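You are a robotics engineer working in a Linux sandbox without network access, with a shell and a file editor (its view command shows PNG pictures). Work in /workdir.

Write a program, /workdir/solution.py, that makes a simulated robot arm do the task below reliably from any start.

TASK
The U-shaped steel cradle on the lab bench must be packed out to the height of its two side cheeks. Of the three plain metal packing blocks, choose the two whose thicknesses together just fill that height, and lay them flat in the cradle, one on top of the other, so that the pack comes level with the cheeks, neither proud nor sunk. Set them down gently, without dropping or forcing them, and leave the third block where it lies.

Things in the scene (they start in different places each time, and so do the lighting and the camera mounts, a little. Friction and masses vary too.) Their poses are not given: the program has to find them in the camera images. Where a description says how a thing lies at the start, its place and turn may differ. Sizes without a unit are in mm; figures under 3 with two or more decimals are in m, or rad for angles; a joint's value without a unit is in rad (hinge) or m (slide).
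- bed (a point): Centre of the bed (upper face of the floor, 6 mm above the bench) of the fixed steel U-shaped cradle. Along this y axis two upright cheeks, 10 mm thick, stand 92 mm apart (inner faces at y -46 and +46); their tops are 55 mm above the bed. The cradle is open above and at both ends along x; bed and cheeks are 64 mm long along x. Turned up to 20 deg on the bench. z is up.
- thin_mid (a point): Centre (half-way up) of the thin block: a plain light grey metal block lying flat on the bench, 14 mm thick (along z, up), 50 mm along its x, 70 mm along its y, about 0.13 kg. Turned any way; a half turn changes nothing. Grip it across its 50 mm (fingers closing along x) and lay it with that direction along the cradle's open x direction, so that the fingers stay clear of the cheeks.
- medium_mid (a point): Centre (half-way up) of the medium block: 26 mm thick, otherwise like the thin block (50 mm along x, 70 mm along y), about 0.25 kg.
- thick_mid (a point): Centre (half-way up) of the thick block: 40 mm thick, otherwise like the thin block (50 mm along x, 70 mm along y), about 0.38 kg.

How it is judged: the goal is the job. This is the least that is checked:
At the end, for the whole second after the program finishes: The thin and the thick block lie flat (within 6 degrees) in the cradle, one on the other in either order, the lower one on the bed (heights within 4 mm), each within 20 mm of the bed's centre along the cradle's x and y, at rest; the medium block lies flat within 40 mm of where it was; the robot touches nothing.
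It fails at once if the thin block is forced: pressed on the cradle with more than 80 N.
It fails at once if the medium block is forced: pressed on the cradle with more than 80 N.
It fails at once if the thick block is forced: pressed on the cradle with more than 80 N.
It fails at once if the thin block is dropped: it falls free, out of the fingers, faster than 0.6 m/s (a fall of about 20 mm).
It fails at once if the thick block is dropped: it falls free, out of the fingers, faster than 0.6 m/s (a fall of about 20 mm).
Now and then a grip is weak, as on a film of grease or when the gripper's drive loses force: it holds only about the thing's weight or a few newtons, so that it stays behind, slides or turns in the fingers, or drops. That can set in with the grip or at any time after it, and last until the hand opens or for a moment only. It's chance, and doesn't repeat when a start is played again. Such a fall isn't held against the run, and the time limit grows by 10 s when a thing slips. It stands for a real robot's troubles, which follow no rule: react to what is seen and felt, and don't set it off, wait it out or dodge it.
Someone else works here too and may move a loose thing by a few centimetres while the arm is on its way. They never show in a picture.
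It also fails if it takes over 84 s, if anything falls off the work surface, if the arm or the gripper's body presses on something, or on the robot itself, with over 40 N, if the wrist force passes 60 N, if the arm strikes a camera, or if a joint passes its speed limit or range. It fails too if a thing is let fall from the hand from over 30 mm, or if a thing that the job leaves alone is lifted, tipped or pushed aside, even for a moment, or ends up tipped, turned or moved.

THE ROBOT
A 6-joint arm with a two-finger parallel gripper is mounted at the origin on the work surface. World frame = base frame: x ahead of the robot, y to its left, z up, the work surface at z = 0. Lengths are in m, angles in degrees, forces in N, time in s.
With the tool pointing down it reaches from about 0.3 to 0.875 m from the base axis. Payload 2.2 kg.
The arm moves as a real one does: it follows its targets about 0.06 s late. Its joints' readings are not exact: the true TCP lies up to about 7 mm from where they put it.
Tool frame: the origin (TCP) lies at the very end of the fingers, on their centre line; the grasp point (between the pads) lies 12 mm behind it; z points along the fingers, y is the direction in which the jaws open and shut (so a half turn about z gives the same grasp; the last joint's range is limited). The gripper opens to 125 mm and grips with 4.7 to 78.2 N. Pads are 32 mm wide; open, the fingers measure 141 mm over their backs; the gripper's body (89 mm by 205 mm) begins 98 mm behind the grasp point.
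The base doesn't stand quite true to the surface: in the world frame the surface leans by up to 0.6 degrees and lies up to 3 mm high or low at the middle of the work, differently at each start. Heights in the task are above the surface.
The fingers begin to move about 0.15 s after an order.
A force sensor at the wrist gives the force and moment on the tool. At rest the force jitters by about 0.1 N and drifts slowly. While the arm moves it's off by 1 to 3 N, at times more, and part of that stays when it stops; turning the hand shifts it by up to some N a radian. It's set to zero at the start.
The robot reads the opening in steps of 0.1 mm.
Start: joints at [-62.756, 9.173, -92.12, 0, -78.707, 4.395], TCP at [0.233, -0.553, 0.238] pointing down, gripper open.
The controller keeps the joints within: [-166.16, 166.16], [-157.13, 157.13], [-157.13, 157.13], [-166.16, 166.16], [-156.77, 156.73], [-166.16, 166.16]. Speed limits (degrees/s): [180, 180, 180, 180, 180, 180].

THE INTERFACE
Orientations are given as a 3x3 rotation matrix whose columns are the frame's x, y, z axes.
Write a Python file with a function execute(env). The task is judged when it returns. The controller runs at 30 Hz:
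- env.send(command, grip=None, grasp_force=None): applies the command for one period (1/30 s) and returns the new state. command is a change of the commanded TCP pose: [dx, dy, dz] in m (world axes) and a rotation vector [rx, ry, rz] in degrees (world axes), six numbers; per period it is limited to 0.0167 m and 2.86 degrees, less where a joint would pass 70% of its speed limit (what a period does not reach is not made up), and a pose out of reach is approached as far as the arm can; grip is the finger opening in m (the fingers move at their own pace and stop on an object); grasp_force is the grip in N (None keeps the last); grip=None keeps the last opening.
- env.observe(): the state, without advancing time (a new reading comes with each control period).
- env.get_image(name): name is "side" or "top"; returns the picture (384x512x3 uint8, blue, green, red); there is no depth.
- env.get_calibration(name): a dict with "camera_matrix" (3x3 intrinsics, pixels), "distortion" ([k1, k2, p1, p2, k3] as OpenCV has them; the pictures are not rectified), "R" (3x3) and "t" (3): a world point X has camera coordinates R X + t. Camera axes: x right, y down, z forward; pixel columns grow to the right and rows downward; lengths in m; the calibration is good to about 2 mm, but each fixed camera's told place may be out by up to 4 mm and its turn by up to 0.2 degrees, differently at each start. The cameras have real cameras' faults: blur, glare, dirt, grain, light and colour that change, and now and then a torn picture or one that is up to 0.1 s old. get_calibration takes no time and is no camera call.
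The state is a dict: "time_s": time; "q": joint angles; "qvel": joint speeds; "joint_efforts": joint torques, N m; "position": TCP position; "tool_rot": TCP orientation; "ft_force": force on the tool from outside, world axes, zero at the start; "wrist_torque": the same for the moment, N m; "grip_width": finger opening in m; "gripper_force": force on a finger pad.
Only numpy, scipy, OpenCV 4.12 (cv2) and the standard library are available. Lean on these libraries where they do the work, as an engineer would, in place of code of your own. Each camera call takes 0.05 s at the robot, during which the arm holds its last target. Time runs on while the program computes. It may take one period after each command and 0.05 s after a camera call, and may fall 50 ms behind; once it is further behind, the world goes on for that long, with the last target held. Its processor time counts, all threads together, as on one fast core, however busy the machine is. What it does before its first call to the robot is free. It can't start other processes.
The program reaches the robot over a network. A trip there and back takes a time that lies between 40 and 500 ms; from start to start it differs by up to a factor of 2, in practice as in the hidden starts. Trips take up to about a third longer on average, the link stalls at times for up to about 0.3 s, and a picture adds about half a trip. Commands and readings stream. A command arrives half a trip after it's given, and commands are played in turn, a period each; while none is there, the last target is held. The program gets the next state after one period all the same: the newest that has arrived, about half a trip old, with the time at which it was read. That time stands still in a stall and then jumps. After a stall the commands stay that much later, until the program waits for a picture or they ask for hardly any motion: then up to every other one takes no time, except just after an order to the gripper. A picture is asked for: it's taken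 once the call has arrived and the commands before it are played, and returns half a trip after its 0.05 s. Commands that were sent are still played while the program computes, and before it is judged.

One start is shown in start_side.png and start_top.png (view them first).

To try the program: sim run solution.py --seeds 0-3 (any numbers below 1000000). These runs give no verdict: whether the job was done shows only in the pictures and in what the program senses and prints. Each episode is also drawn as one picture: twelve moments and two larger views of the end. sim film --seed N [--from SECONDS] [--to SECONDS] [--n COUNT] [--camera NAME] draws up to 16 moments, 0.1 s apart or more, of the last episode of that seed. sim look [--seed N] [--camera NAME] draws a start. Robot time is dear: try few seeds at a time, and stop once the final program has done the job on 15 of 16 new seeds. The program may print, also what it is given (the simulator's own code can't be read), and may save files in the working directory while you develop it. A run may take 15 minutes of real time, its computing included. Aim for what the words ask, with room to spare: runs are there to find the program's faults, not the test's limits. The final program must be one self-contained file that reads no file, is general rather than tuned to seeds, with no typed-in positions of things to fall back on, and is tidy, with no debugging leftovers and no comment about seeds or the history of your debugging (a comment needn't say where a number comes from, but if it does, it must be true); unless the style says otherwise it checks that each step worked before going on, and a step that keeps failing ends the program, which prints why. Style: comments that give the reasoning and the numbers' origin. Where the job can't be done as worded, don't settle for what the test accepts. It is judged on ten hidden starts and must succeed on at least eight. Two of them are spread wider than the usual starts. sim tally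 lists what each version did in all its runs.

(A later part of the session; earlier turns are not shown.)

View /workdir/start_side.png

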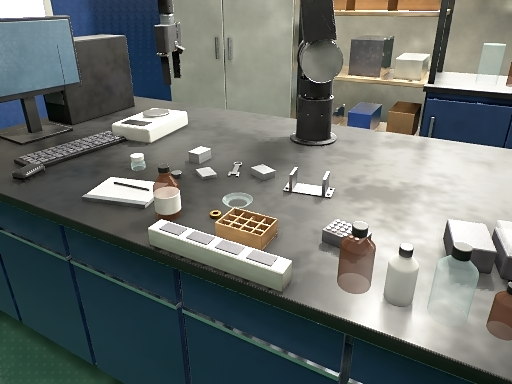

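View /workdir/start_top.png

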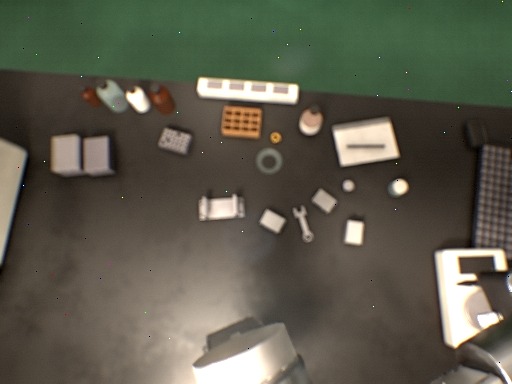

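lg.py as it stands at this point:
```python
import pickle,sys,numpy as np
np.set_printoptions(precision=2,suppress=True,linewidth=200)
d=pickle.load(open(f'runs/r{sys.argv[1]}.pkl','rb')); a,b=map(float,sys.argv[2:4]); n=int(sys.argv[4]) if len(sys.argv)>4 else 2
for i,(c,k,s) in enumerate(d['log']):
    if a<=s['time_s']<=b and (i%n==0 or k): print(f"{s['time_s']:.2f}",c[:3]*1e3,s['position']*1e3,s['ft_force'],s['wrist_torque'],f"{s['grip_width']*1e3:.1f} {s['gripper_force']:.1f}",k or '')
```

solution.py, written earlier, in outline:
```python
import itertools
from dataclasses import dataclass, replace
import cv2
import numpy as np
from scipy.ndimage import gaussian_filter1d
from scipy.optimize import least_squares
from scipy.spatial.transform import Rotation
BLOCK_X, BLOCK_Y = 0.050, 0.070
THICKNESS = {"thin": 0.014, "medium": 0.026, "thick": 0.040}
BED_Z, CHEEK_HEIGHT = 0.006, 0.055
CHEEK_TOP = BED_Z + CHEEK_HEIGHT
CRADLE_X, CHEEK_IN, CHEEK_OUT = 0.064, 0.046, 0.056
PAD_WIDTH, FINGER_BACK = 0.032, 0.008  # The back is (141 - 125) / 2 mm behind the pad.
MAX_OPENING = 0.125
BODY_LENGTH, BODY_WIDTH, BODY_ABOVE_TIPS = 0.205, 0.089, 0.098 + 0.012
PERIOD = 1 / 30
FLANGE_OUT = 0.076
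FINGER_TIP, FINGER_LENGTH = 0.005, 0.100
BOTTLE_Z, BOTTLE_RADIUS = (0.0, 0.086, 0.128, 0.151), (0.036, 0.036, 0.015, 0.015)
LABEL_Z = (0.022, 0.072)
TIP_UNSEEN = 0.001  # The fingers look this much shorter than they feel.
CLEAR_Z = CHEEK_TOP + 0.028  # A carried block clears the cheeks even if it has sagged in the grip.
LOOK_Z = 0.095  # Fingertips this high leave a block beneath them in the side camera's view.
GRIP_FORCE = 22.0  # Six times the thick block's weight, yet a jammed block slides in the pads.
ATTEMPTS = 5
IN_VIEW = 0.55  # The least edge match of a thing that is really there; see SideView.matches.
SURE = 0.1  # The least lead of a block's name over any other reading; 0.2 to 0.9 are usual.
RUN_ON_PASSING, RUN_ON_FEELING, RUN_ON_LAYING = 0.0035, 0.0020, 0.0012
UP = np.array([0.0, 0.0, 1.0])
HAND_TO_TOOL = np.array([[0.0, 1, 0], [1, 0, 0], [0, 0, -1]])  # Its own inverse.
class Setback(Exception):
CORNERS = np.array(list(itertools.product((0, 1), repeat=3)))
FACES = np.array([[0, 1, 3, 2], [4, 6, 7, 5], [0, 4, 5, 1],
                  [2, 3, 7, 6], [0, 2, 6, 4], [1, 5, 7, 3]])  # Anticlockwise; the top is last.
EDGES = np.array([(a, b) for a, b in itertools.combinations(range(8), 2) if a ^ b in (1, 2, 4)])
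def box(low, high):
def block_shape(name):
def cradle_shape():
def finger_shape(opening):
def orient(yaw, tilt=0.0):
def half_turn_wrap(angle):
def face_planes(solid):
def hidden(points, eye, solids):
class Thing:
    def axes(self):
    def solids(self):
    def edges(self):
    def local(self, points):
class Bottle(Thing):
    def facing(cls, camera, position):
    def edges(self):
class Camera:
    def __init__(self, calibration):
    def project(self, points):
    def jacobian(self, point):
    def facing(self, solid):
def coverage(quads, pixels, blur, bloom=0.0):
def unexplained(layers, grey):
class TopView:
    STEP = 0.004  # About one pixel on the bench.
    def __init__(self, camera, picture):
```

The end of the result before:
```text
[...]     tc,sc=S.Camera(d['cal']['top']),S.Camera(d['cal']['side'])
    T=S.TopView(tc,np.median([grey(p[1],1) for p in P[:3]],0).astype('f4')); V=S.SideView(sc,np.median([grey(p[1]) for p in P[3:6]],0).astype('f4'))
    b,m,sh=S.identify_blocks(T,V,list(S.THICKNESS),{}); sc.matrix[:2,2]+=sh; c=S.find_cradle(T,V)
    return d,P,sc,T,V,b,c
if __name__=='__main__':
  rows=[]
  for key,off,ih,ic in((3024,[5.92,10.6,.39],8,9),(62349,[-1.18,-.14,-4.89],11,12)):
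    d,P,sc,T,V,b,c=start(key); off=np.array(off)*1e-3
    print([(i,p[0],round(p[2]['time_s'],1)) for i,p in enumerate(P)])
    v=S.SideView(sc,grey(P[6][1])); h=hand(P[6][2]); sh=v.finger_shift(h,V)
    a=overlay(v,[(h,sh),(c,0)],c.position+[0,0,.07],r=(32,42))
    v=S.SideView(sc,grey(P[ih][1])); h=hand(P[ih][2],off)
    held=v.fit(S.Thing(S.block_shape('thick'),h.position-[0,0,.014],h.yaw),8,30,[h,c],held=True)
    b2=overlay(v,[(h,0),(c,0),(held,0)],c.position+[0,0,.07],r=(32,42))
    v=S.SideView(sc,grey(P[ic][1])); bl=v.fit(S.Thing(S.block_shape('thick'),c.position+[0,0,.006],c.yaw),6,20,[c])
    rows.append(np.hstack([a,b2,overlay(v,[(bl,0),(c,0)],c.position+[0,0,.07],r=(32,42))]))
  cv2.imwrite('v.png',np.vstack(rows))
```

```bash
cd /workdir && sed -n 318,790p work.py
```

```bash
cd /workdir && python3 lg.py 33769 35.5 38.5 2; python3 - <<'E'
import pickle,cv2,numpy as np
import solution as S
d=pickle.load(open('runs/r33769.pkl','rb'));P=d['pics']
print([(i,p[0],round(p[2]['time_s'],1),p[1].shape) for i,p in enumerate(P)][:30])
E
```

```text

        One picture gives two coordinates. A lying thing is free to slide and turn on its
        support; a held one can only slide and tilt in the plane of the pads. Edges that are
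        also in the view `without` the thing count for less.
        """
        free = orient(guess.yaw)[:, 1:] if held else np.eye(3)[:, :2]
        best = guess
        for shifts, angles in ((shift_grid(reach, 1), np.arange(-spread, spread + 1, 5)),
                               (shift_grid(1.5, 0.25), np.arange(-4, 5))):
            start, trials = best, []
            to_metres = free @ np.linalg.inv(self.camera.jacobian(start.position) @ free)
            for angle in np.radians(angles):
                trial = replace(start, tilt=start.tilt + angle) if held else replace(start, yaw=start.yaw + angle)
                scores = self.matches(trial, shifts, others)
                if without:
                    scores -= 0.6 * without.matches(trial, shifts, others)
                if held:  # Few edges show, and a tilt is the exception: it must earn its place.
                    scores -= 0.3 * min(abs(trial.tilt), 0.2)
                trial.position, trial.match = start.position + to_metres @ shifts[scores.argmax()], scores.max()
                trials.append(trial)
            best = max(trials, key=lambda thing: thing.match)
        return best

    def redness(self, point):
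        blue, _, red = cv2.getRectSubPix(self.picture, (9, 7), self.camera.project(point).tolist()).mean((0, 1))
        return (red - blue) / (red + blue + 10)

    def finger_shift(self, hand, backdrop):
        """By how many pixels the fingers show off their reading, or None if they don't show.

        Edges alone would slide along the fingers. So the fingers are drawn over an earlier
        picture without them, and the drawing that best gives this picture wins.
        """
        reach = 6
        tips = self.camera.project(hand.solids[:, ::2]).reshape(-1, 2)
        low = np.maximum(tips.min(0) - [reach + 4, reach + 6], 0).astype(int)
        high = (tips.max(0) + reach + 4).astype(int)
        window = np.s_[low[1]:high[1], low[0]:high[0]]
        now, before = (cv2.GaussianBlur(view.image, (0, 0), 0.7)[window] for view in (self, backdrop))
        pixels = (np.indices(now.shape)[::-1].reshape(2, -1) + low[:, None]).astype(np.float32)
        near_first = sorted(hand.solids, key=lambda solid: np.linalg.norm(solid.mean(0) - self.camera.centre))
        fingers = [self.camera.project(solid)[self.camera.facing(solid)] for solid in near_first]
        blur_rows, blur_columns = (gaussian_filter1d(np.eye(n, dtype=np.float32), 4, axis=0) for n in now.shape)
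        before = (before * np.median((now + 1) / (before + 1))).ravel()  # The light changes.

        def detail(flat):  # Without the hand's soft shadow, which the backdrop lacks.
            return flat - (blur_rows @ flat.reshape(-1, *now.shape) @ blur_columns.T).reshape(flat.shape)

        change = detail(now.ravel() - before)
        noise = 1.5 + 2 * np.median(abs(change))

        def cost(residual):  # Robust, to discount glints.
            return np.log1p((residual / noise) ** 2).sum(-1)

        shift = np.zeros(2)
        for grid in (shift_grid(reach, 1), shift_grid(1, 0.25)):
            faces, bare = [], 1.0
            for quads in fingers:
                cover = coverage(quads + (shift + grid)[:, None, None], pixels, 0.9)
                faces.append(cover * bare)
                bare = bare * (1 - cover.sum(1, keepdims=True))
            uncovered = now.ravel() - bare[:, 0] * before
            costs = cost(unexplained(detail(np.concatenate(faces, axis=1)), detail(uncovered)))
            shift = shift + grid[costs.argmin()]
        gain = cost(change) - costs.min()  # Fingers that are really there gain some hundreds.
        print("   fingers", shift, round(gain), round(noise, 1))  # DEV
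        return shift if gain > 60 and abs(shift).max() < reach else None


def identify_blocks(top, side, names, known, cradle=None):
    """Say which bright rectangle is which block. Returns them by name, and how sure each is.

    The top picture gives the ray on which a block's top face lies and the side picture where
    on it: 12 mm of thickness are about 4 pixels there. The two cameras disagree by up to as
    much, but alike for all blocks, so that disagreement is solved for along with the names
    and then taken out of the side camera. A block behind a bottle is named by elimination.
    """
    shifts = shift_grid(7, 0.5)
    common = shift_grid(0 if known else 5, 0.5)
    # Each block may stray about a pixel from the common shift, as the bench leans.
    penalty = 0.04 * np.sum((shifts - common[:, None]) ** 2, axis=2)
    # The calibration's stated errors make a common shift of a whole step in thickness unlikely.
    common_penalty = common ** 2 @ [0.003, 0.01]
    options = {name: [(None, None, np.full(len(common), 0.15))] for name in names}  # Not in sight.
    places = top.rectangles((BLOCK_X, BLOCK_Y), np.radians(np.arange(0, 180, 15)), 7)
    for index, (position, yaw, _) in enumerate(places):
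        if cradle and np.all(abs(cradle.local(position)[:2]) < (CRADLE_X / 2, FLANGE_OUT)):
            continue
        for name in names:
            block, misfit = top.fit(Thing(block_shape(name), position, yaw))
            # Measured misfits: 0.07 to 0.2 for blocks, 0.22 and more for other bright things.
            evidence = (side.matches(block, shifts) - penalty).max(1) - 1.5 * misfit
            if name in known:  # Things mostly stay where they were, or within centimetres of it.
                evidence += 0.15 * np.exp(-(np.linalg.norm(block.position - known[name].position) / 0.06) ** 2)
            options[name].append((index, block, evidence))

    readings = []
    for choice in itertools.product(*options.values()):
        used = [index for index, _, _ in choice if index is not None]
        if len(used) == len(set(used)):
            total = sum(evidence for _, _, evidence in choice) - common_penalty
            readings.append((total.max(), common[total.argmax()], choice))
    score, shift, choice = max(readings, key=lambda reading: reading[0])
    blocks, margins = {}, {}
    for k, name in enumerate(names):
        if choice[k][1] is not None:
            blocks[name] = choice[k][1]
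            margins[name] = score - max(other for other, _, rival in readings if rival[k][0] != choice[k][0])
    return blocks, margins, shift


def find_cradle(top, side):
    """The cradle or None. From above it is only a hint; its many edges in the side picture fix it."""
    found = []
    for position, yaw, correlation in top.rectangles((CRADLE_X, 0.13), np.radians(np.arange(-30, 31, 10)), 10):
        cradle = side.fit(Thing(cradle_shape(), position, yaw), 12, 15)
        # Steel mirrors the bench and has matched as badly as 0.57, hardly better than clutter.
        # But a match on clutter seldom lies where its hint does.
        if cradle.match > 0.5 and np.linalg.norm(cradle.position - position) < 0.04:
            found.append((cradle.match + 0.3 * correlation, cradle))
    cradle = max(found, key=lambda pair: pair[0])[1] if found else None
    if cradle and cradle.match > 0.62:
        return cradle
    return search_glare(top, side, cradle_shape(), 30, cradle.match + 0.02 if cradle else 0.57) or cradle


def search_glare(top, side, shape, spread, least, taken=()):
    """Look for a shape by the side camera alone, where the top one is blind. None if it isn't there."""
    places = top.grid[::12, ::12][top.plan[::12, ::12] > 220] * [1, 1, 0]  # Every 48 mm.
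    found = [side.fit(Thing(shape, place, 0.0), 9, spread, taken) for place in places if top.blinded(place)]
    found = [thing for thing in found if thing.match > least and top.blinded(thing.position)
             and all(np.linalg.norm(thing.position - other.position) > 0.06 for other in taken)]
    return max(found, key=lambda thing: thing.match, default=None)


def find_held(side, backdrop, guess, hand, others, spread):
    """A block between the pads, given how it was meant to sit and how many degrees it may have tilted."""
    # The fingers are widened by 4 mm a side, so that their own edges don't pass for the block's.
    others = [replace(hand, shape=hand.shape * [1, 1.25, 1]), *others]
    found = []
    # The near finger hides a different part of an off-centre block, so each offset is tried by itself.
    for offset in (0, -0.012, 0.012, -0.024, 0.024):
        start = replace(guess, position=guess.position + guess.axes[:, 1] * offset)
        block = side.fit(start, 6 if spread > 15 else 3, spread, others, held=True, without=backdrop)
        # A block can't climb in the fingers, and more often than not it hasn't shifted or tilted.
        shift = block.position - guess.position
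        doubt = 20 * max(shift[2] - 0.005, 0) + 4 * np.linalg.norm(shift) + 0.1 * abs(block.tilt)
        found.append((block.match - doubt, block))
    best = max(found, key=lambda pair: pair[0])[1]
    return replace(best, match=side.matches(best, shift_grid(0.5, 0.5), others).max())


def find_bottle(side, near):
    """The bottle if it stands within some 70 mm of a point, else None."""
    bottle = side.fit(Bottle.facing(side.camera, near), 32, 0)
    bottle = side.fit(Bottle.facing(side.camera, bottle.position), 6, 0)  # Now at its true size.
    shoulder, label = (side.redness(bottle.position + UP * z) for z in (0.11, 0.03))
    # Its outline alone matches only a little better than clutter does, but its shoulder is
    # amber: measured at least 0.09 redder than its white label.
    if bottle.match > 0.48 and shoulder - label > 0.04: print("   bottle", bottle.position, round(bottle.match, 2))  # DEV
    return bottle if bottle.match > 0.48 and shoulder - label > 0.04 else None


def reading_offset(camera, point, shift, height, doubt_xy, doubt_z):
    """What to add to a seen position to get the arm's reading there, from the fingers' shift.

    A picture gives two of the three coordinates, to about 0.4 pixels. The third comes from
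    weighing them against the expected offset (0, 0, height) with its standard deviations.
    """
    expected = height * UP
    if shift is None:
        return expected
    prior = np.diag(np.square([doubt_xy, doubt_xy, doubt_z]))
    sight = -camera.jacobian(point)
    surprise = np.linalg.solve(sight @ prior @ sight.T + 0.4 ** 2 * np.eye(2), shift - sight @ expected)
    return expected + prior @ sight.T @ surprise


# ---------------------------------------------------------------- arm

class Arm:
    """Keeps the commanded pose, since commands are increments and readings come late."""

    def __init__(self, env):
        self.env = env
        self.state = env.observe()
        self.stale = 0  # Periods since a new reading came.
        self.lag = 0.5  # From a command to the reading that shows it, until pictures have timed it.
        self.picture_times = []
        self.holding = False
        self.forces = [self.state["ft_force"]]
        self.anchor()
        # The hand's yaw is counted on past a half turn, as the last joint's is.
        q = np.radians(self.state["q"])
        self.yaw, self.tilt = q[0] - q[5] - np.pi / 2, 0.0

    def anchor(self):
        """At rest: count from the reading, which makes up for sag and for clipped commands."""
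        self.position = np.array(self.state["position"])
        self.rotation = np.array(self.state["tool_rot"])
        self.rest_force = np.median(self.forces[-5:], axis=0)
        self.rest_torque = np.array(self.state["wrist_torque"])

    def step(self, position=None, **gripper):
        position = self.position if position is None else position
        rotation = orient(self.yaw, self.tilt) @ HAND_TO_TOOL
        turn = Rotation.from_matrix(rotation @ self.rotation.T).as_rotvec(degrees=True)
        state = self.env.send(np.concatenate([position - self.position, turn]), **gripper)
        self.stale = 0 if state["time_s"] > self.state["time_s"] else self.stale + 1
        self.position, self.rotation, self.state = position, rotation, state
        if not self.stale:
            self.forces.append(state["ft_force"])
        if self.holding and abs(state["grip_width"] - BLOCK_X) > 0.004:
            self.holding = False
            raise Setback("the block slipped out of the fingers")

    def wait(self, seconds):
        """Hold still until the readings are that much newer."""
        end = self.state["time_s"] + seconds
        while self.state["time_s"] < end:
            self.step()

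    def settle(self):
        """Wait until the readings show the arm at rest at its goal, not just held up by a stall."""
        self.wait(self.lag)
        for _ in range(10):
            before = self.state["position"]
            self.wait(0.09)
            now = self.state["position"]
            if np.linalg.norm(now - before) < 0.0004 and np.linalg.norm(now - self.position) < 0.004:
                break

    def picture(self, name, count):
        """The mean of several pictures, which evens out grain, shifting glare and a torn one."""
        pictures, times = [], []
        for _ in range(count):
            pictures.append(self.env.get_image(name))
            self.state = self.env.observe()
            times.append(self.state["time_s"])
        # A picture takes about as long as a command takes to show in the readings (measured).
        self.picture_times.extend(np.diff(times))
        if self.picture_times:
            self.lag = max(np.median(self.picture_times), 0.3)
        return np.mean(pictures, axis=0, dtype=np.float32)

    @staticmethod
    def last_joint(position, yaw):
        """The last joint's angle with the hand pointing down."""
        return np.arctan2(position[1], position[0]) - yaw - np.pi / 2

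    def yaw_for(self, position, yaw, near):
        """Of the half turns that give the same grasp, the nearest within the joint's 166 degrees."""
        yaws = half_turn_wrap(yaw) + np.pi * np.arange(-2, 2)
        yaws = yaws[abs(self.last_joint(position, yaws)) < np.radians(150)]
        return yaws[abs(yaws - near).argmin()]

    def move(self, goal, yaw=None, tilt=None, speed=0.42, guarded=True):
        """A straight line with soft ends, under the controller's 0.5 m/s, 86 deg/s and 126 deg/s."""
        start, goal = self.position, np.array(goal, float)
        yaws = self.yaw, self.yaw if yaw is None else yaw
        tilts = self.tilt, self.tilt if tilt is None else tilt
        wrist = self.last_joint(goal, yaws[1]) - self.last_joint(start, yaws[0])
        seconds = max(np.linalg.norm(goal - start) / speed, abs(wrist) / np.radians(105),
                      np.hypot(yaws[1] - yaws[0], 2 * (tilts[1] - tilts[0])) / np.radians(80))
        pace = np.convolve(np.ones(int(seconds / PERIOD) + 1), np.hanning(11)[1:-1])
        for share in np.cumsum(pace) / pace.sum():
            self.yaw, self.tilt = (a + share * (b - a) for a, b in (yaws, tilts))
            self.step(start + share * (goal - start))
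            # A stall of the link jolts the wrist by up to 15 N, but briefly: the median hides it.
            if guarded and np.linalg.norm(np.median(self.forces[-5:], axis=0) - self.rest_force) > 12:
                raise Setback("the hand met something on its way")

    def move_z(self, z, speed=0.15, guarded=True):
        self.move([*self.position[:2], z], speed=speed, guarded=guarded)

    def sink(self, z, run_on, force):
        """Go down slowly to z. Returns the height at which `force` was met, or None."""
        while self.position[2] > z:
            # While the link is stalled nothing would be felt, so the hand doesn't go on.
            self.step(self.position - UP * (run_on / self.lag * PERIOD if self.stale < 2 else 0))
            if self.state["ft_force"][2] - self.rest_force[2] > force:
                return self.state["position"][2]
        return None

    def catches_above(self, z, run_on=RUN_ON_PASSING):
        """Sink until the readings show the hand to be below z. Returns whether something caught."""
        return self.sink(z - run_on, run_on, 5.0) is not None

    def touch(self, z, margin, run_on):
        """Feel for a surface expected at z, and rest against it unloaded. Returns its height."""
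        if self.position[2] > z + margin + 0.004:
            self.move_z(z + margin, speed=0.04 if self.holding else 0.15)
            self.wait(self.lag)  # Braking shows as a few newtons.
        height = self.sink(z - 0.035, run_on, 2.5)
        if height is None:
            raise Setback("nothing was felt where a surface should be")
        self.step(np.array([*self.position[:2], height]))
        return height

    def contact_side(self):
        """+1 or -1: on which side of the fingertips, along the hand's y, something pushes up."""
        force = self.state["ft_force"] - self.rest_force
        # The sensor's origin is about 0.3 m above the fingertips (from a touch on the bench).
        torque = self.state["wrist_torque"] - self.rest_torque + np.cross(0.3 * UP, force)
        return np.sign(torque @ orient(self.yaw)[:, 0])

    def order_grip(self, opening):
        self.holding = False
        self.step(grip=opening, grasp_force=GRIP_FORCE)

    def grip(self, opening):
        """Order an opening and wait until the fingers have stopped. Returns their opening."""
        start = self.state["grip_width"]
        self.order_grip(opening)
        self.wait(self.lag + 0.2)  # The fingers start 0.15 s late, and later still after a stall.
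        for _ in range(15):
            before = self.state["grip_width"]
            self.wait(0.09)
            if abs(before - start) > 0.002 and abs(self.state["grip_width"] - before) < 0.0004:
                break
        return self.state["grip_width"]

    def hand(self, offset=0.0):
        """The fingers where the cameras should see them."""
        axes = self.state["tool_rot"] @ HAND_TO_TOOL
        yaw, _, tilt = Rotation.from_matrix(axes).as_euler("ZYX")
        return Thing(finger_shape(self.state["grip_width"]), self.state["position"] - offset, yaw, tilt)


# ---------------------------------------------------------------- the job

class Job:
    def __init__(self, env):
        self.arm = Arm(env)
        self.top_camera, self.side_camera = (Camera(env.get_calibration(name)) for name in ("top", "side"))
        self.cradle = None
        self.blocks = {}  # Where each block was last seen.
        self.packed = []  # The names of those in the cradle, from the bed up.
        self.backdrop = None  # The last survey's side view.
        self.fresh = False  # Whether the first survey still holds.
        self.carried = False  # Whether the block in hand or sought has been carried since it was seen.
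        self.seat_view = self.empty_seat_view = None  # The cradle as last seen, and without that block.
        self.doubted = None  # Where a block last seemed to have been moved from.
        self.cradle_yaw = None  # The hand's yaw at the cradle.
        self.cradle_offset = None  # Add it to a seen position at the cradle to get the arm's reading.
        self.grip_height = None  # Of the fingertips above the held block's underside.
        self.pick_spot = None  # Where the held block lay, in the arm's readings, and the hand's yaw.
        self.nudge = 0.0  # Along the cradle's y, away from a cheek that a block has met.

    def say(self, text):
        print(f"{self.arm.state['time_s']:5.1f} s  {text}")

    def run(self):
        # 40 + 14 = 54 mm against the cheeks' 55; the other pairs give 40 and 66. The thicker
        # goes in first, so that the fingertips stay well above the bed.
        pair = min(itertools.combinations(THICKNESS, 2),
                   key=lambda names: abs(sum(map(THICKNESS.get, names)) - CHEEK_HEIGHT))
        self.persist("looking over the bench", self.first_survey, pair)
        self.persist("gauging the cradle", self.gauge_cradle)
        for name in sorted(pair, key=THICKNESS.get, reverse=True):
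            self.persist(f"packing the {name} block", self.pack, name)
        self.say("done: both blocks lie in the cradle")

    def persist(self, what, step, *arguments):
        for _ in range(ATTEMPTS):
            try:
                return step(*arguments)
            except Setback as setback:
                self.say(f"{what}: {setback}")
            self.withdraw()
        raise Setback(f"{what} failed {ATTEMPTS} times")

    def withdraw(self):
        """Rise straight up, clear of everything; a block lost on the way changes nothing in that."""
        arm = self.arm
        z = LOOK_Z + (0.02 if arm.holding else 0)
        while arm.position[2] < z - 0.001:
            try:
                arm.move_z(z, speed=0.15 if arm.holding else 0.2, guarded=False)
            except Setback as setback:
                self.say(str(setback))

    # Looking.

    def side_view(self, count=1):
        return SideView(self.side_camera, self.arm.picture("side", count))

    def survey(self, count):
        top = TopView(self.top_camera, self.arm.picture("top", count))
        self.backdrop = self.side_view(count)
        return top, self.backdrop

    def first_survey(self, wanted):
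        top, side = self.survey(3)
        blocks, margins, shift = identify_blocks(top, side, list(THICKNESS), {})
        self.say(f"{ {n: (b.position, round(np.degrees(b.yaw)), round(float(margins[n]), 2)) for n, b in blocks.items()} } {shift} lag {self.arm.lag:.2f}")  # DEV
        self.blocks = {name: block for name, block in blocks.items() if margins[name] > SURE}
        if len(self.blocks) < 2:
            raise Setback("the blocks can't be told apart")
        self.side_camera.matrix[:2, 2] += shift  # From here on it agrees with the top camera.
        self.cradle = find_cradle(top, side)
        if not self.cradle:
            raise Setback("the cradle can't be seen")
        self.say(f"cradle {self.cradle.position} {np.degrees(self.cradle.yaw):.1f} {self.cradle.match:.2f}")  # DEV
        for name in wanted:
            if name not in self.blocks and not self.find_in_glare(name, top, side):
                raise Setback(f"the {name} block can't be seen")
        self.empty_seat_view, self.fresh = side, True

    def find_in_glare(self, name, top, side):
        """The side camera alone can't tell the blocks apart, so the other two must be accounted for."""
        others = [block for other, block in self.blocks.items() if other != name]
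        block = len(others) == 2 and search_glare(top, side, block_shape(name), 90, 0.72, [self.cradle, *others])
        if block:
            self.blocks[name] = block
        return block

    def find_on_bench(self, name):
        """With the arm out of the top camera's way: the block if it lies on the bench, else None."""
        arm = self.arm
        # The forearm hides up to 22 degrees of bearing to either side. A block that was lost
        # lies between its old place and the hand, so the hand swings on beyond both.
        bearing, here = (np.arctan2(p[1], p[0]) for p in (self.blocks[name].position, arm.position))
        if self.carried or here - bearing < np.radians(22):
            aside = max(bearing, here) + np.radians(22)
            aside = min(aside, np.radians(55))  # Already clear of the whole work area.
            goal = np.array([0.5 * np.cos(aside), 0.5 * np.sin(aside), 0.15])
            arm.move(goal, arm.yaw_for(goal, arm.yaw, arm.yaw), 0.0)
            arm.wait(0.2)
        names = [other for other in THICKNESS if other not in self.packed]
        for count in (2, 3):
            top, side = self.survey(count)
            blocks, margins, _ = identify_blocks(top, side, names, self.blocks, self.cradle)
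            self.say(f"{ {n: (b.position, round(np.degrees(b.yaw)), round(float(margins[n]), 2)) for n, b in blocks.items()} }")  # DEV
            if margins.get(name, 0) > SURE:
                self.blocks.update({other: block for other, block in blocks.items() if margins[other] > SURE})
                return blocks[name]
        return self.find_in_glare(name, top, side)

    def find_in_cradle(self, name, lead, spread=30):
        """The block if it lies flat on its seat, else None.

        The cradle's own edges match in part, so the block must match better, by `lead`,
        than it does in the picture of the empty seat.
        """
        self.arm.wait(0.2)
        self.seat_view = self.side_view()
        others = [*self.fixtures(), self.arm.hand(self.cradle_offset)]
        block = self.seat_view.fit(Thing(block_shape(name), self.seat(), self.cradle.yaw), 7, spread, others,
                                   without=self.empty_seat_view)
        now, before = (view.matches(block, shift_grid(0.5, 0.5), others).max()
                       for view in (self.seat_view, self.empty_seat_view))
        self.say(f"  in cradle {name} {self.cradle.local(block.position) * 1e3} {np.degrees(block.yaw - self.cradle.yaw):.1f} {now:.2f} was {before:.2f}")  # DEV
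        return block if now > max(IN_VIEW, before + lead) else None

    def find_block(self, name):
        """Where a block is now. One that was being carried may have landed in the cradle."""
        block = self.carried and self.find_in_cradle(name, 0.25)
        block = block or self.find_on_bench(name)
        # If it isn't on the bench, less is needed to believe that it is in the cradle.
        block = block or self.carried and self.find_in_cradle(name, 0.1)
        if not block:
            raise Setback("the block isn't to be seen lying flat")
        self.blocks[name], self.carried = block, False

    def find_in_hand(self, name):
        """At rest over the cradle: the fingers, the block between them, and whether it was really seen.

        Two pictures must agree. If they don't, the block is taken to sit as it was gripped.
        """
        sightings = []
        for spread in (15, 15, 70, 70):  # Degrees of tilt to search.
            view = self.side_view()
```

```text
35.52 [0. 0. 0.] [ 456.4  -172.71   14.28] [-0.29  0.21 -0.94] [ 0.07  0.05 -0.01] 78.0 0.0 
35.59 [0. 0. 0.] [ 457.91 -172.94   15.15] [ 0.91 -0.2   0.38] [ 0.03 -0.08 -0.01] 78.0 0.0 
35.66 [ 0.    0.   -0.22] [ 457.28 -172.61   15.05] [-0.44  0.51 -0.5 ] [ 0.07  0.09 -0.01] 78.0 0.0 
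35.73 [ 0.    0.   -0.22] [ 457.87 -172.73   15.43] [ 0.24 -0.09 -0.06] [ 0.04  0.   -0.03] 78.0 0.0 
35.79 [ 0.    0.   -0.22] [ 458.09 -172.72   15.67] [0.42 0.13 0.12] [ 0.05 -0.01 -0.02] 78.0 0.0 
35.86 [ 0.    0.   -0.22] [ 457.74 -172.6    15.47] [-0.2   0.2  -0.45] [ 0.04  0.04 -0.02] 78.0 0.0 
35.92 [ 0.    0.   -0.22] [ 458.06 -172.69   15.64] [-0.01  0.13  0.  ] [0.04 0.02 0.  ] 78.0 0.0 
35.99 [ 0.    0.   -0.22] [ 458.5  -172.79   15.54] [ 0.15  0.14 -0.18] [ 0.05  0.02 -0.01] 78.0 0.0 
36.07 [ 0.    0.   -0.22] [ 458.44 -172.79   14.94] [-0.05  0.18 -0.23] [ 0.03  0.04 -0.02] 78.0 0.0 
36.12 [ 0.    0.   -0.22] [ 458.46 -172.79   14.46] [ 0.02  0.09 -0.29] [ 0.05  0.02 -0.01] 78.0 0.0 
36.17 [ 0.    0.   -0.22] [ 458.53 -172.81   14.08] [-0.01  0.13 -0.35] [ 0.04  0.02 -0.01] 78.0 0.0 
36.26 [ 0.    0.   -0.22] [ 458.54 -172.81   13.42] [-0.11  0.06 -0.53] [ 0.04  0.03 -0.01] 78.0 0.0 
36.33 [ 0.    0.   -0.22] [ 458.52 -172.81   12.89] [ 0.17 -0.07 -0.26] [0.05 0.02 0.02] 78.0 0.0 
36.38 [ 0.    0.   -0.22] [ 458.26 -172.73   12.32] [-0.11 -0.02 -0.28] [ 0.04  0.03 -0.01] 78.0 0.0 
36.46 [ 0.    0.   -0.22] [ 458.02 -172.67   11.65] [-0.01  0.03 -0.1 ] [0.05 0.04 0.  ] 78.0 0.0 
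36.52 [ 0.    0.   -0.22] [ 457.98 -172.66   11.16] [-0.03 -0.02 -0.32] [ 0.04  0.01 -0.01] 78.0 0.0 
36.59 [ 0.    0.   -0.22] [ 457.95 -172.66   10.69] [ 0.04 -0.05 -0.4 ] [0.04 0.03 0.  ] 78.0 0.0 
36.63 [ 0.    0.   -0.22] [ 457.93 -172.65   10.4 ] [-0.07 -0.   -0.37] [ 0.03  0.02 -0.01] 78.0 0.0 
36.73 [ 0.    0.   -0.22] [ 457.9  -172.64    9.71] [ 0.08  0.15 -0.32] [0.05 0.03 0.  ] 78.0 0.0 
36.78 [ 0.    0.   -0.22] [ 457.88 -172.64    9.36] [ 0.05  0.18 -0.21] [0.05 0.02 0.01] 78.0 0.0 
36.86 [ 0.    0.   -0.22] [ 457.87 -172.63    8.86] [-0.03  0.16 -0.16] [ 0.04  0.03 -0.01] 78.0 0.0 
36.92 [ 0.    0.   -0.22] [ 457.87 -172.63    8.41] [ 0.15  0.25 -0.32] [0.04 0.02 0.01] 78.0 0.0 
36.99 [ 0.    0.   -0.22] [ 457.86 -172.63    7.96] [-0.    0.23 -0.18] [ 0.06  0.02 -0.01] 78.0 0.0 
37.07 [ 0.    0.   -0.22] [ 457.86 -172.63    7.46] [ 0.07  0.2  -0.14] [ 0.05  0.01 -0.01] 78.0 0.0 
37.12 [ 0.    0.   -0.22] [ 457.86 -172.63    7.07] [ 0.18  0.06 -0.08] [0.05 0.02 0.01] 78.0 0.0 
37.12 [ 0.    0.   -0.22] [ 457.86 -172.63    7.07] [ 0.18  0.06 -0.08] [0.05 0.02 0.01] 78.0 0.0 
37.12 [0. 0. 0.] [ 457.86 -172.63    7.07] [ 0.18  0.06 -0.08] [0.05 0.02 0.01] 78.0 0.0 
37.32 [0. 0. 0.] [ 457.8  -172.62    5.82] [ 0.16  0.18 -0.47] [ 0.04  0.02 -0.02] 78.0 0.0 
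37.38 [ 0.    0.   -0.22] [ 457.66 -172.58    5.7 ] [-0.14  0.16 -0.29] [ 0.05  0.04 -0.02] 78.0 0.0 
37.46 [ 0.    0.   -0.22] [ 457.85 -172.63    5.8 ] [ 0.1   0.12 -0.05] [ 0.04  0.03 -0.01] 78.0 0.0 
37.52 [ 0.    0.   -0.22] [ 458.02 -172.67    5.57] [ 0.02  0.11 -0.25] [0.06 0.03 0.  ] 78.0 0.0 
37.58 [ 0.    0.   -0.22] [ 458.03 -172.68    5.23] [ 0.1   0.05 -0.32] [0.04 0.03 0.01] 78.0 0.0 
37.66 [ 0.    0.   -0.22] [ 457.85 -172.64    4.91] [ 0.03  0.17 -0.05] [ 0.04  0.03 -0.01] 78.0 0.0 
37.73 [ 0.    0.   -0.22] [ 457.98 -172.66    4.61] [ 0.21 -0.11 -0.2 ] [0.08 0.01 0.  ] 78.0 0.0 
37.79 [ 0.    0.   -0.22] [ 457.87 -172.66    4.09] [0.18 0.52 0.92] [ 0.01  0.   -0.  ] 78.0 0.8 
37.86 [0.   0.   2.09] [ 457.96 -172.72    4.01] [-0.5   0.5   3.37] [ 0.01  0.25 -0.06] 78.0 1.7 
37.92 [0.   0.   0.57] [ 458.01 -172.75    3.87] [-1.17  1.33  6.4 ] [ 0.03  0.46 -0.08] 78.0 3.3 
37.99 [0.  0.  2.6] [ 458.05 -172.77    3.74] [-1.65  1.88  9.53] [ 0.06  0.62 -0.11] 78.0 4.9 
38.06 [0.   0.   5.07] [ 458.11 -172.8     3.64] [-2.04  2.33 11.97] [ 0.07  0.77 -0.14] 78.0 6.2 
38.12 [0.   0.   6.37] [ 458.17 -172.82    3.54] [-2.53  2.84 14.56] [ 0.1   0.91 -0.15] 78.0 7.4 
38.19 [0.  0.  6.5] [ 458.09 -172.8     3.69] [-2.05  2.13  9.55] [ 0.08  0.69 -0.11] 78.0 5.0 
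38.26 [0.  0.  6.5] [ 458.05 -172.77    4.06] [-0.19  0.09  1.58] [-0.03  0.16 -0.03] 78.0 1.2 
38.33 [0.  0.  6.5] [ 456.01 -172.14    6.  ] [-0.16  0.25 -2.83] [ 0.05  0.   -0.  ] 78.0 0.0 
38.39 [0.   0.   5.92] [ 453.09 -171.3    13.37] [-1.5   1.08 -2.67] [ 0.08  0.14 -0.01] 78.0 0.0 
38.46 [0.  0.  3.9] [ 454.16 -171.58   26.43] [-0.58 -0.17 -0.24] [0.04 0.04 0.  ] 78.0 0.0 
[(0, 'top', 0.2, (384, 512, 3)), (1, 'top', 0.5, (384, 512, 3)), (2, 'top', 0.8, (384, 512, 3)), (3, 'side', 1.1, (384, 512, 3)), (4, 'side', 1.4, (384, 512, 3)), (5, 'side', 2.1, (384, 512, 3)), (6, 'side', 7.2, (384, 512, 3)), (7, 'side', 7.5, (384, 512, 3)), (8, 'side', 7.8, (384, 512, 3)), (9, 'side', 14.9, (384, 512, 3)), (10, 'side', 15.4, (384, 512, 3)), (11, 'side', 22.6, (384, 512, 3)), (12, 'side', 23.1, (384, 512, 3)), (13, 'side', 30.3, (384, 512, 3)), (14, 'top', 30.6, (384, 512, 3)), (15, 'top', 30.9, (384, 512, 3)), (16, 'side', 31.2, (384, 512, 3)), (17, 'side', 31.5, (384, 512, 3)), (18, 'side', 34.1, (384, 512, 3)), (19, 'side', 34.4, (384, 512, 3)), (20, 'top', 39.9, (384, 512, 3)), (21, 'top', 40.2, (384, 512, 3)), (22, 'side', 40.5, (384, 512, 3)), (23, 'side', 40.8, (384, 512, 3)), (24, 'side', 42.7, (384, 512, 3)), (25, 'side', 43.0, (384, 512, 3)), (26, 'top', 48.2, (384, 512, 3)), (27, 'top', 48.5, (384, 512, 3)), (28, 'side', 48.9, (384, 512, 3)), (29, 'side', 49.2, (384, 512, 3))]
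```

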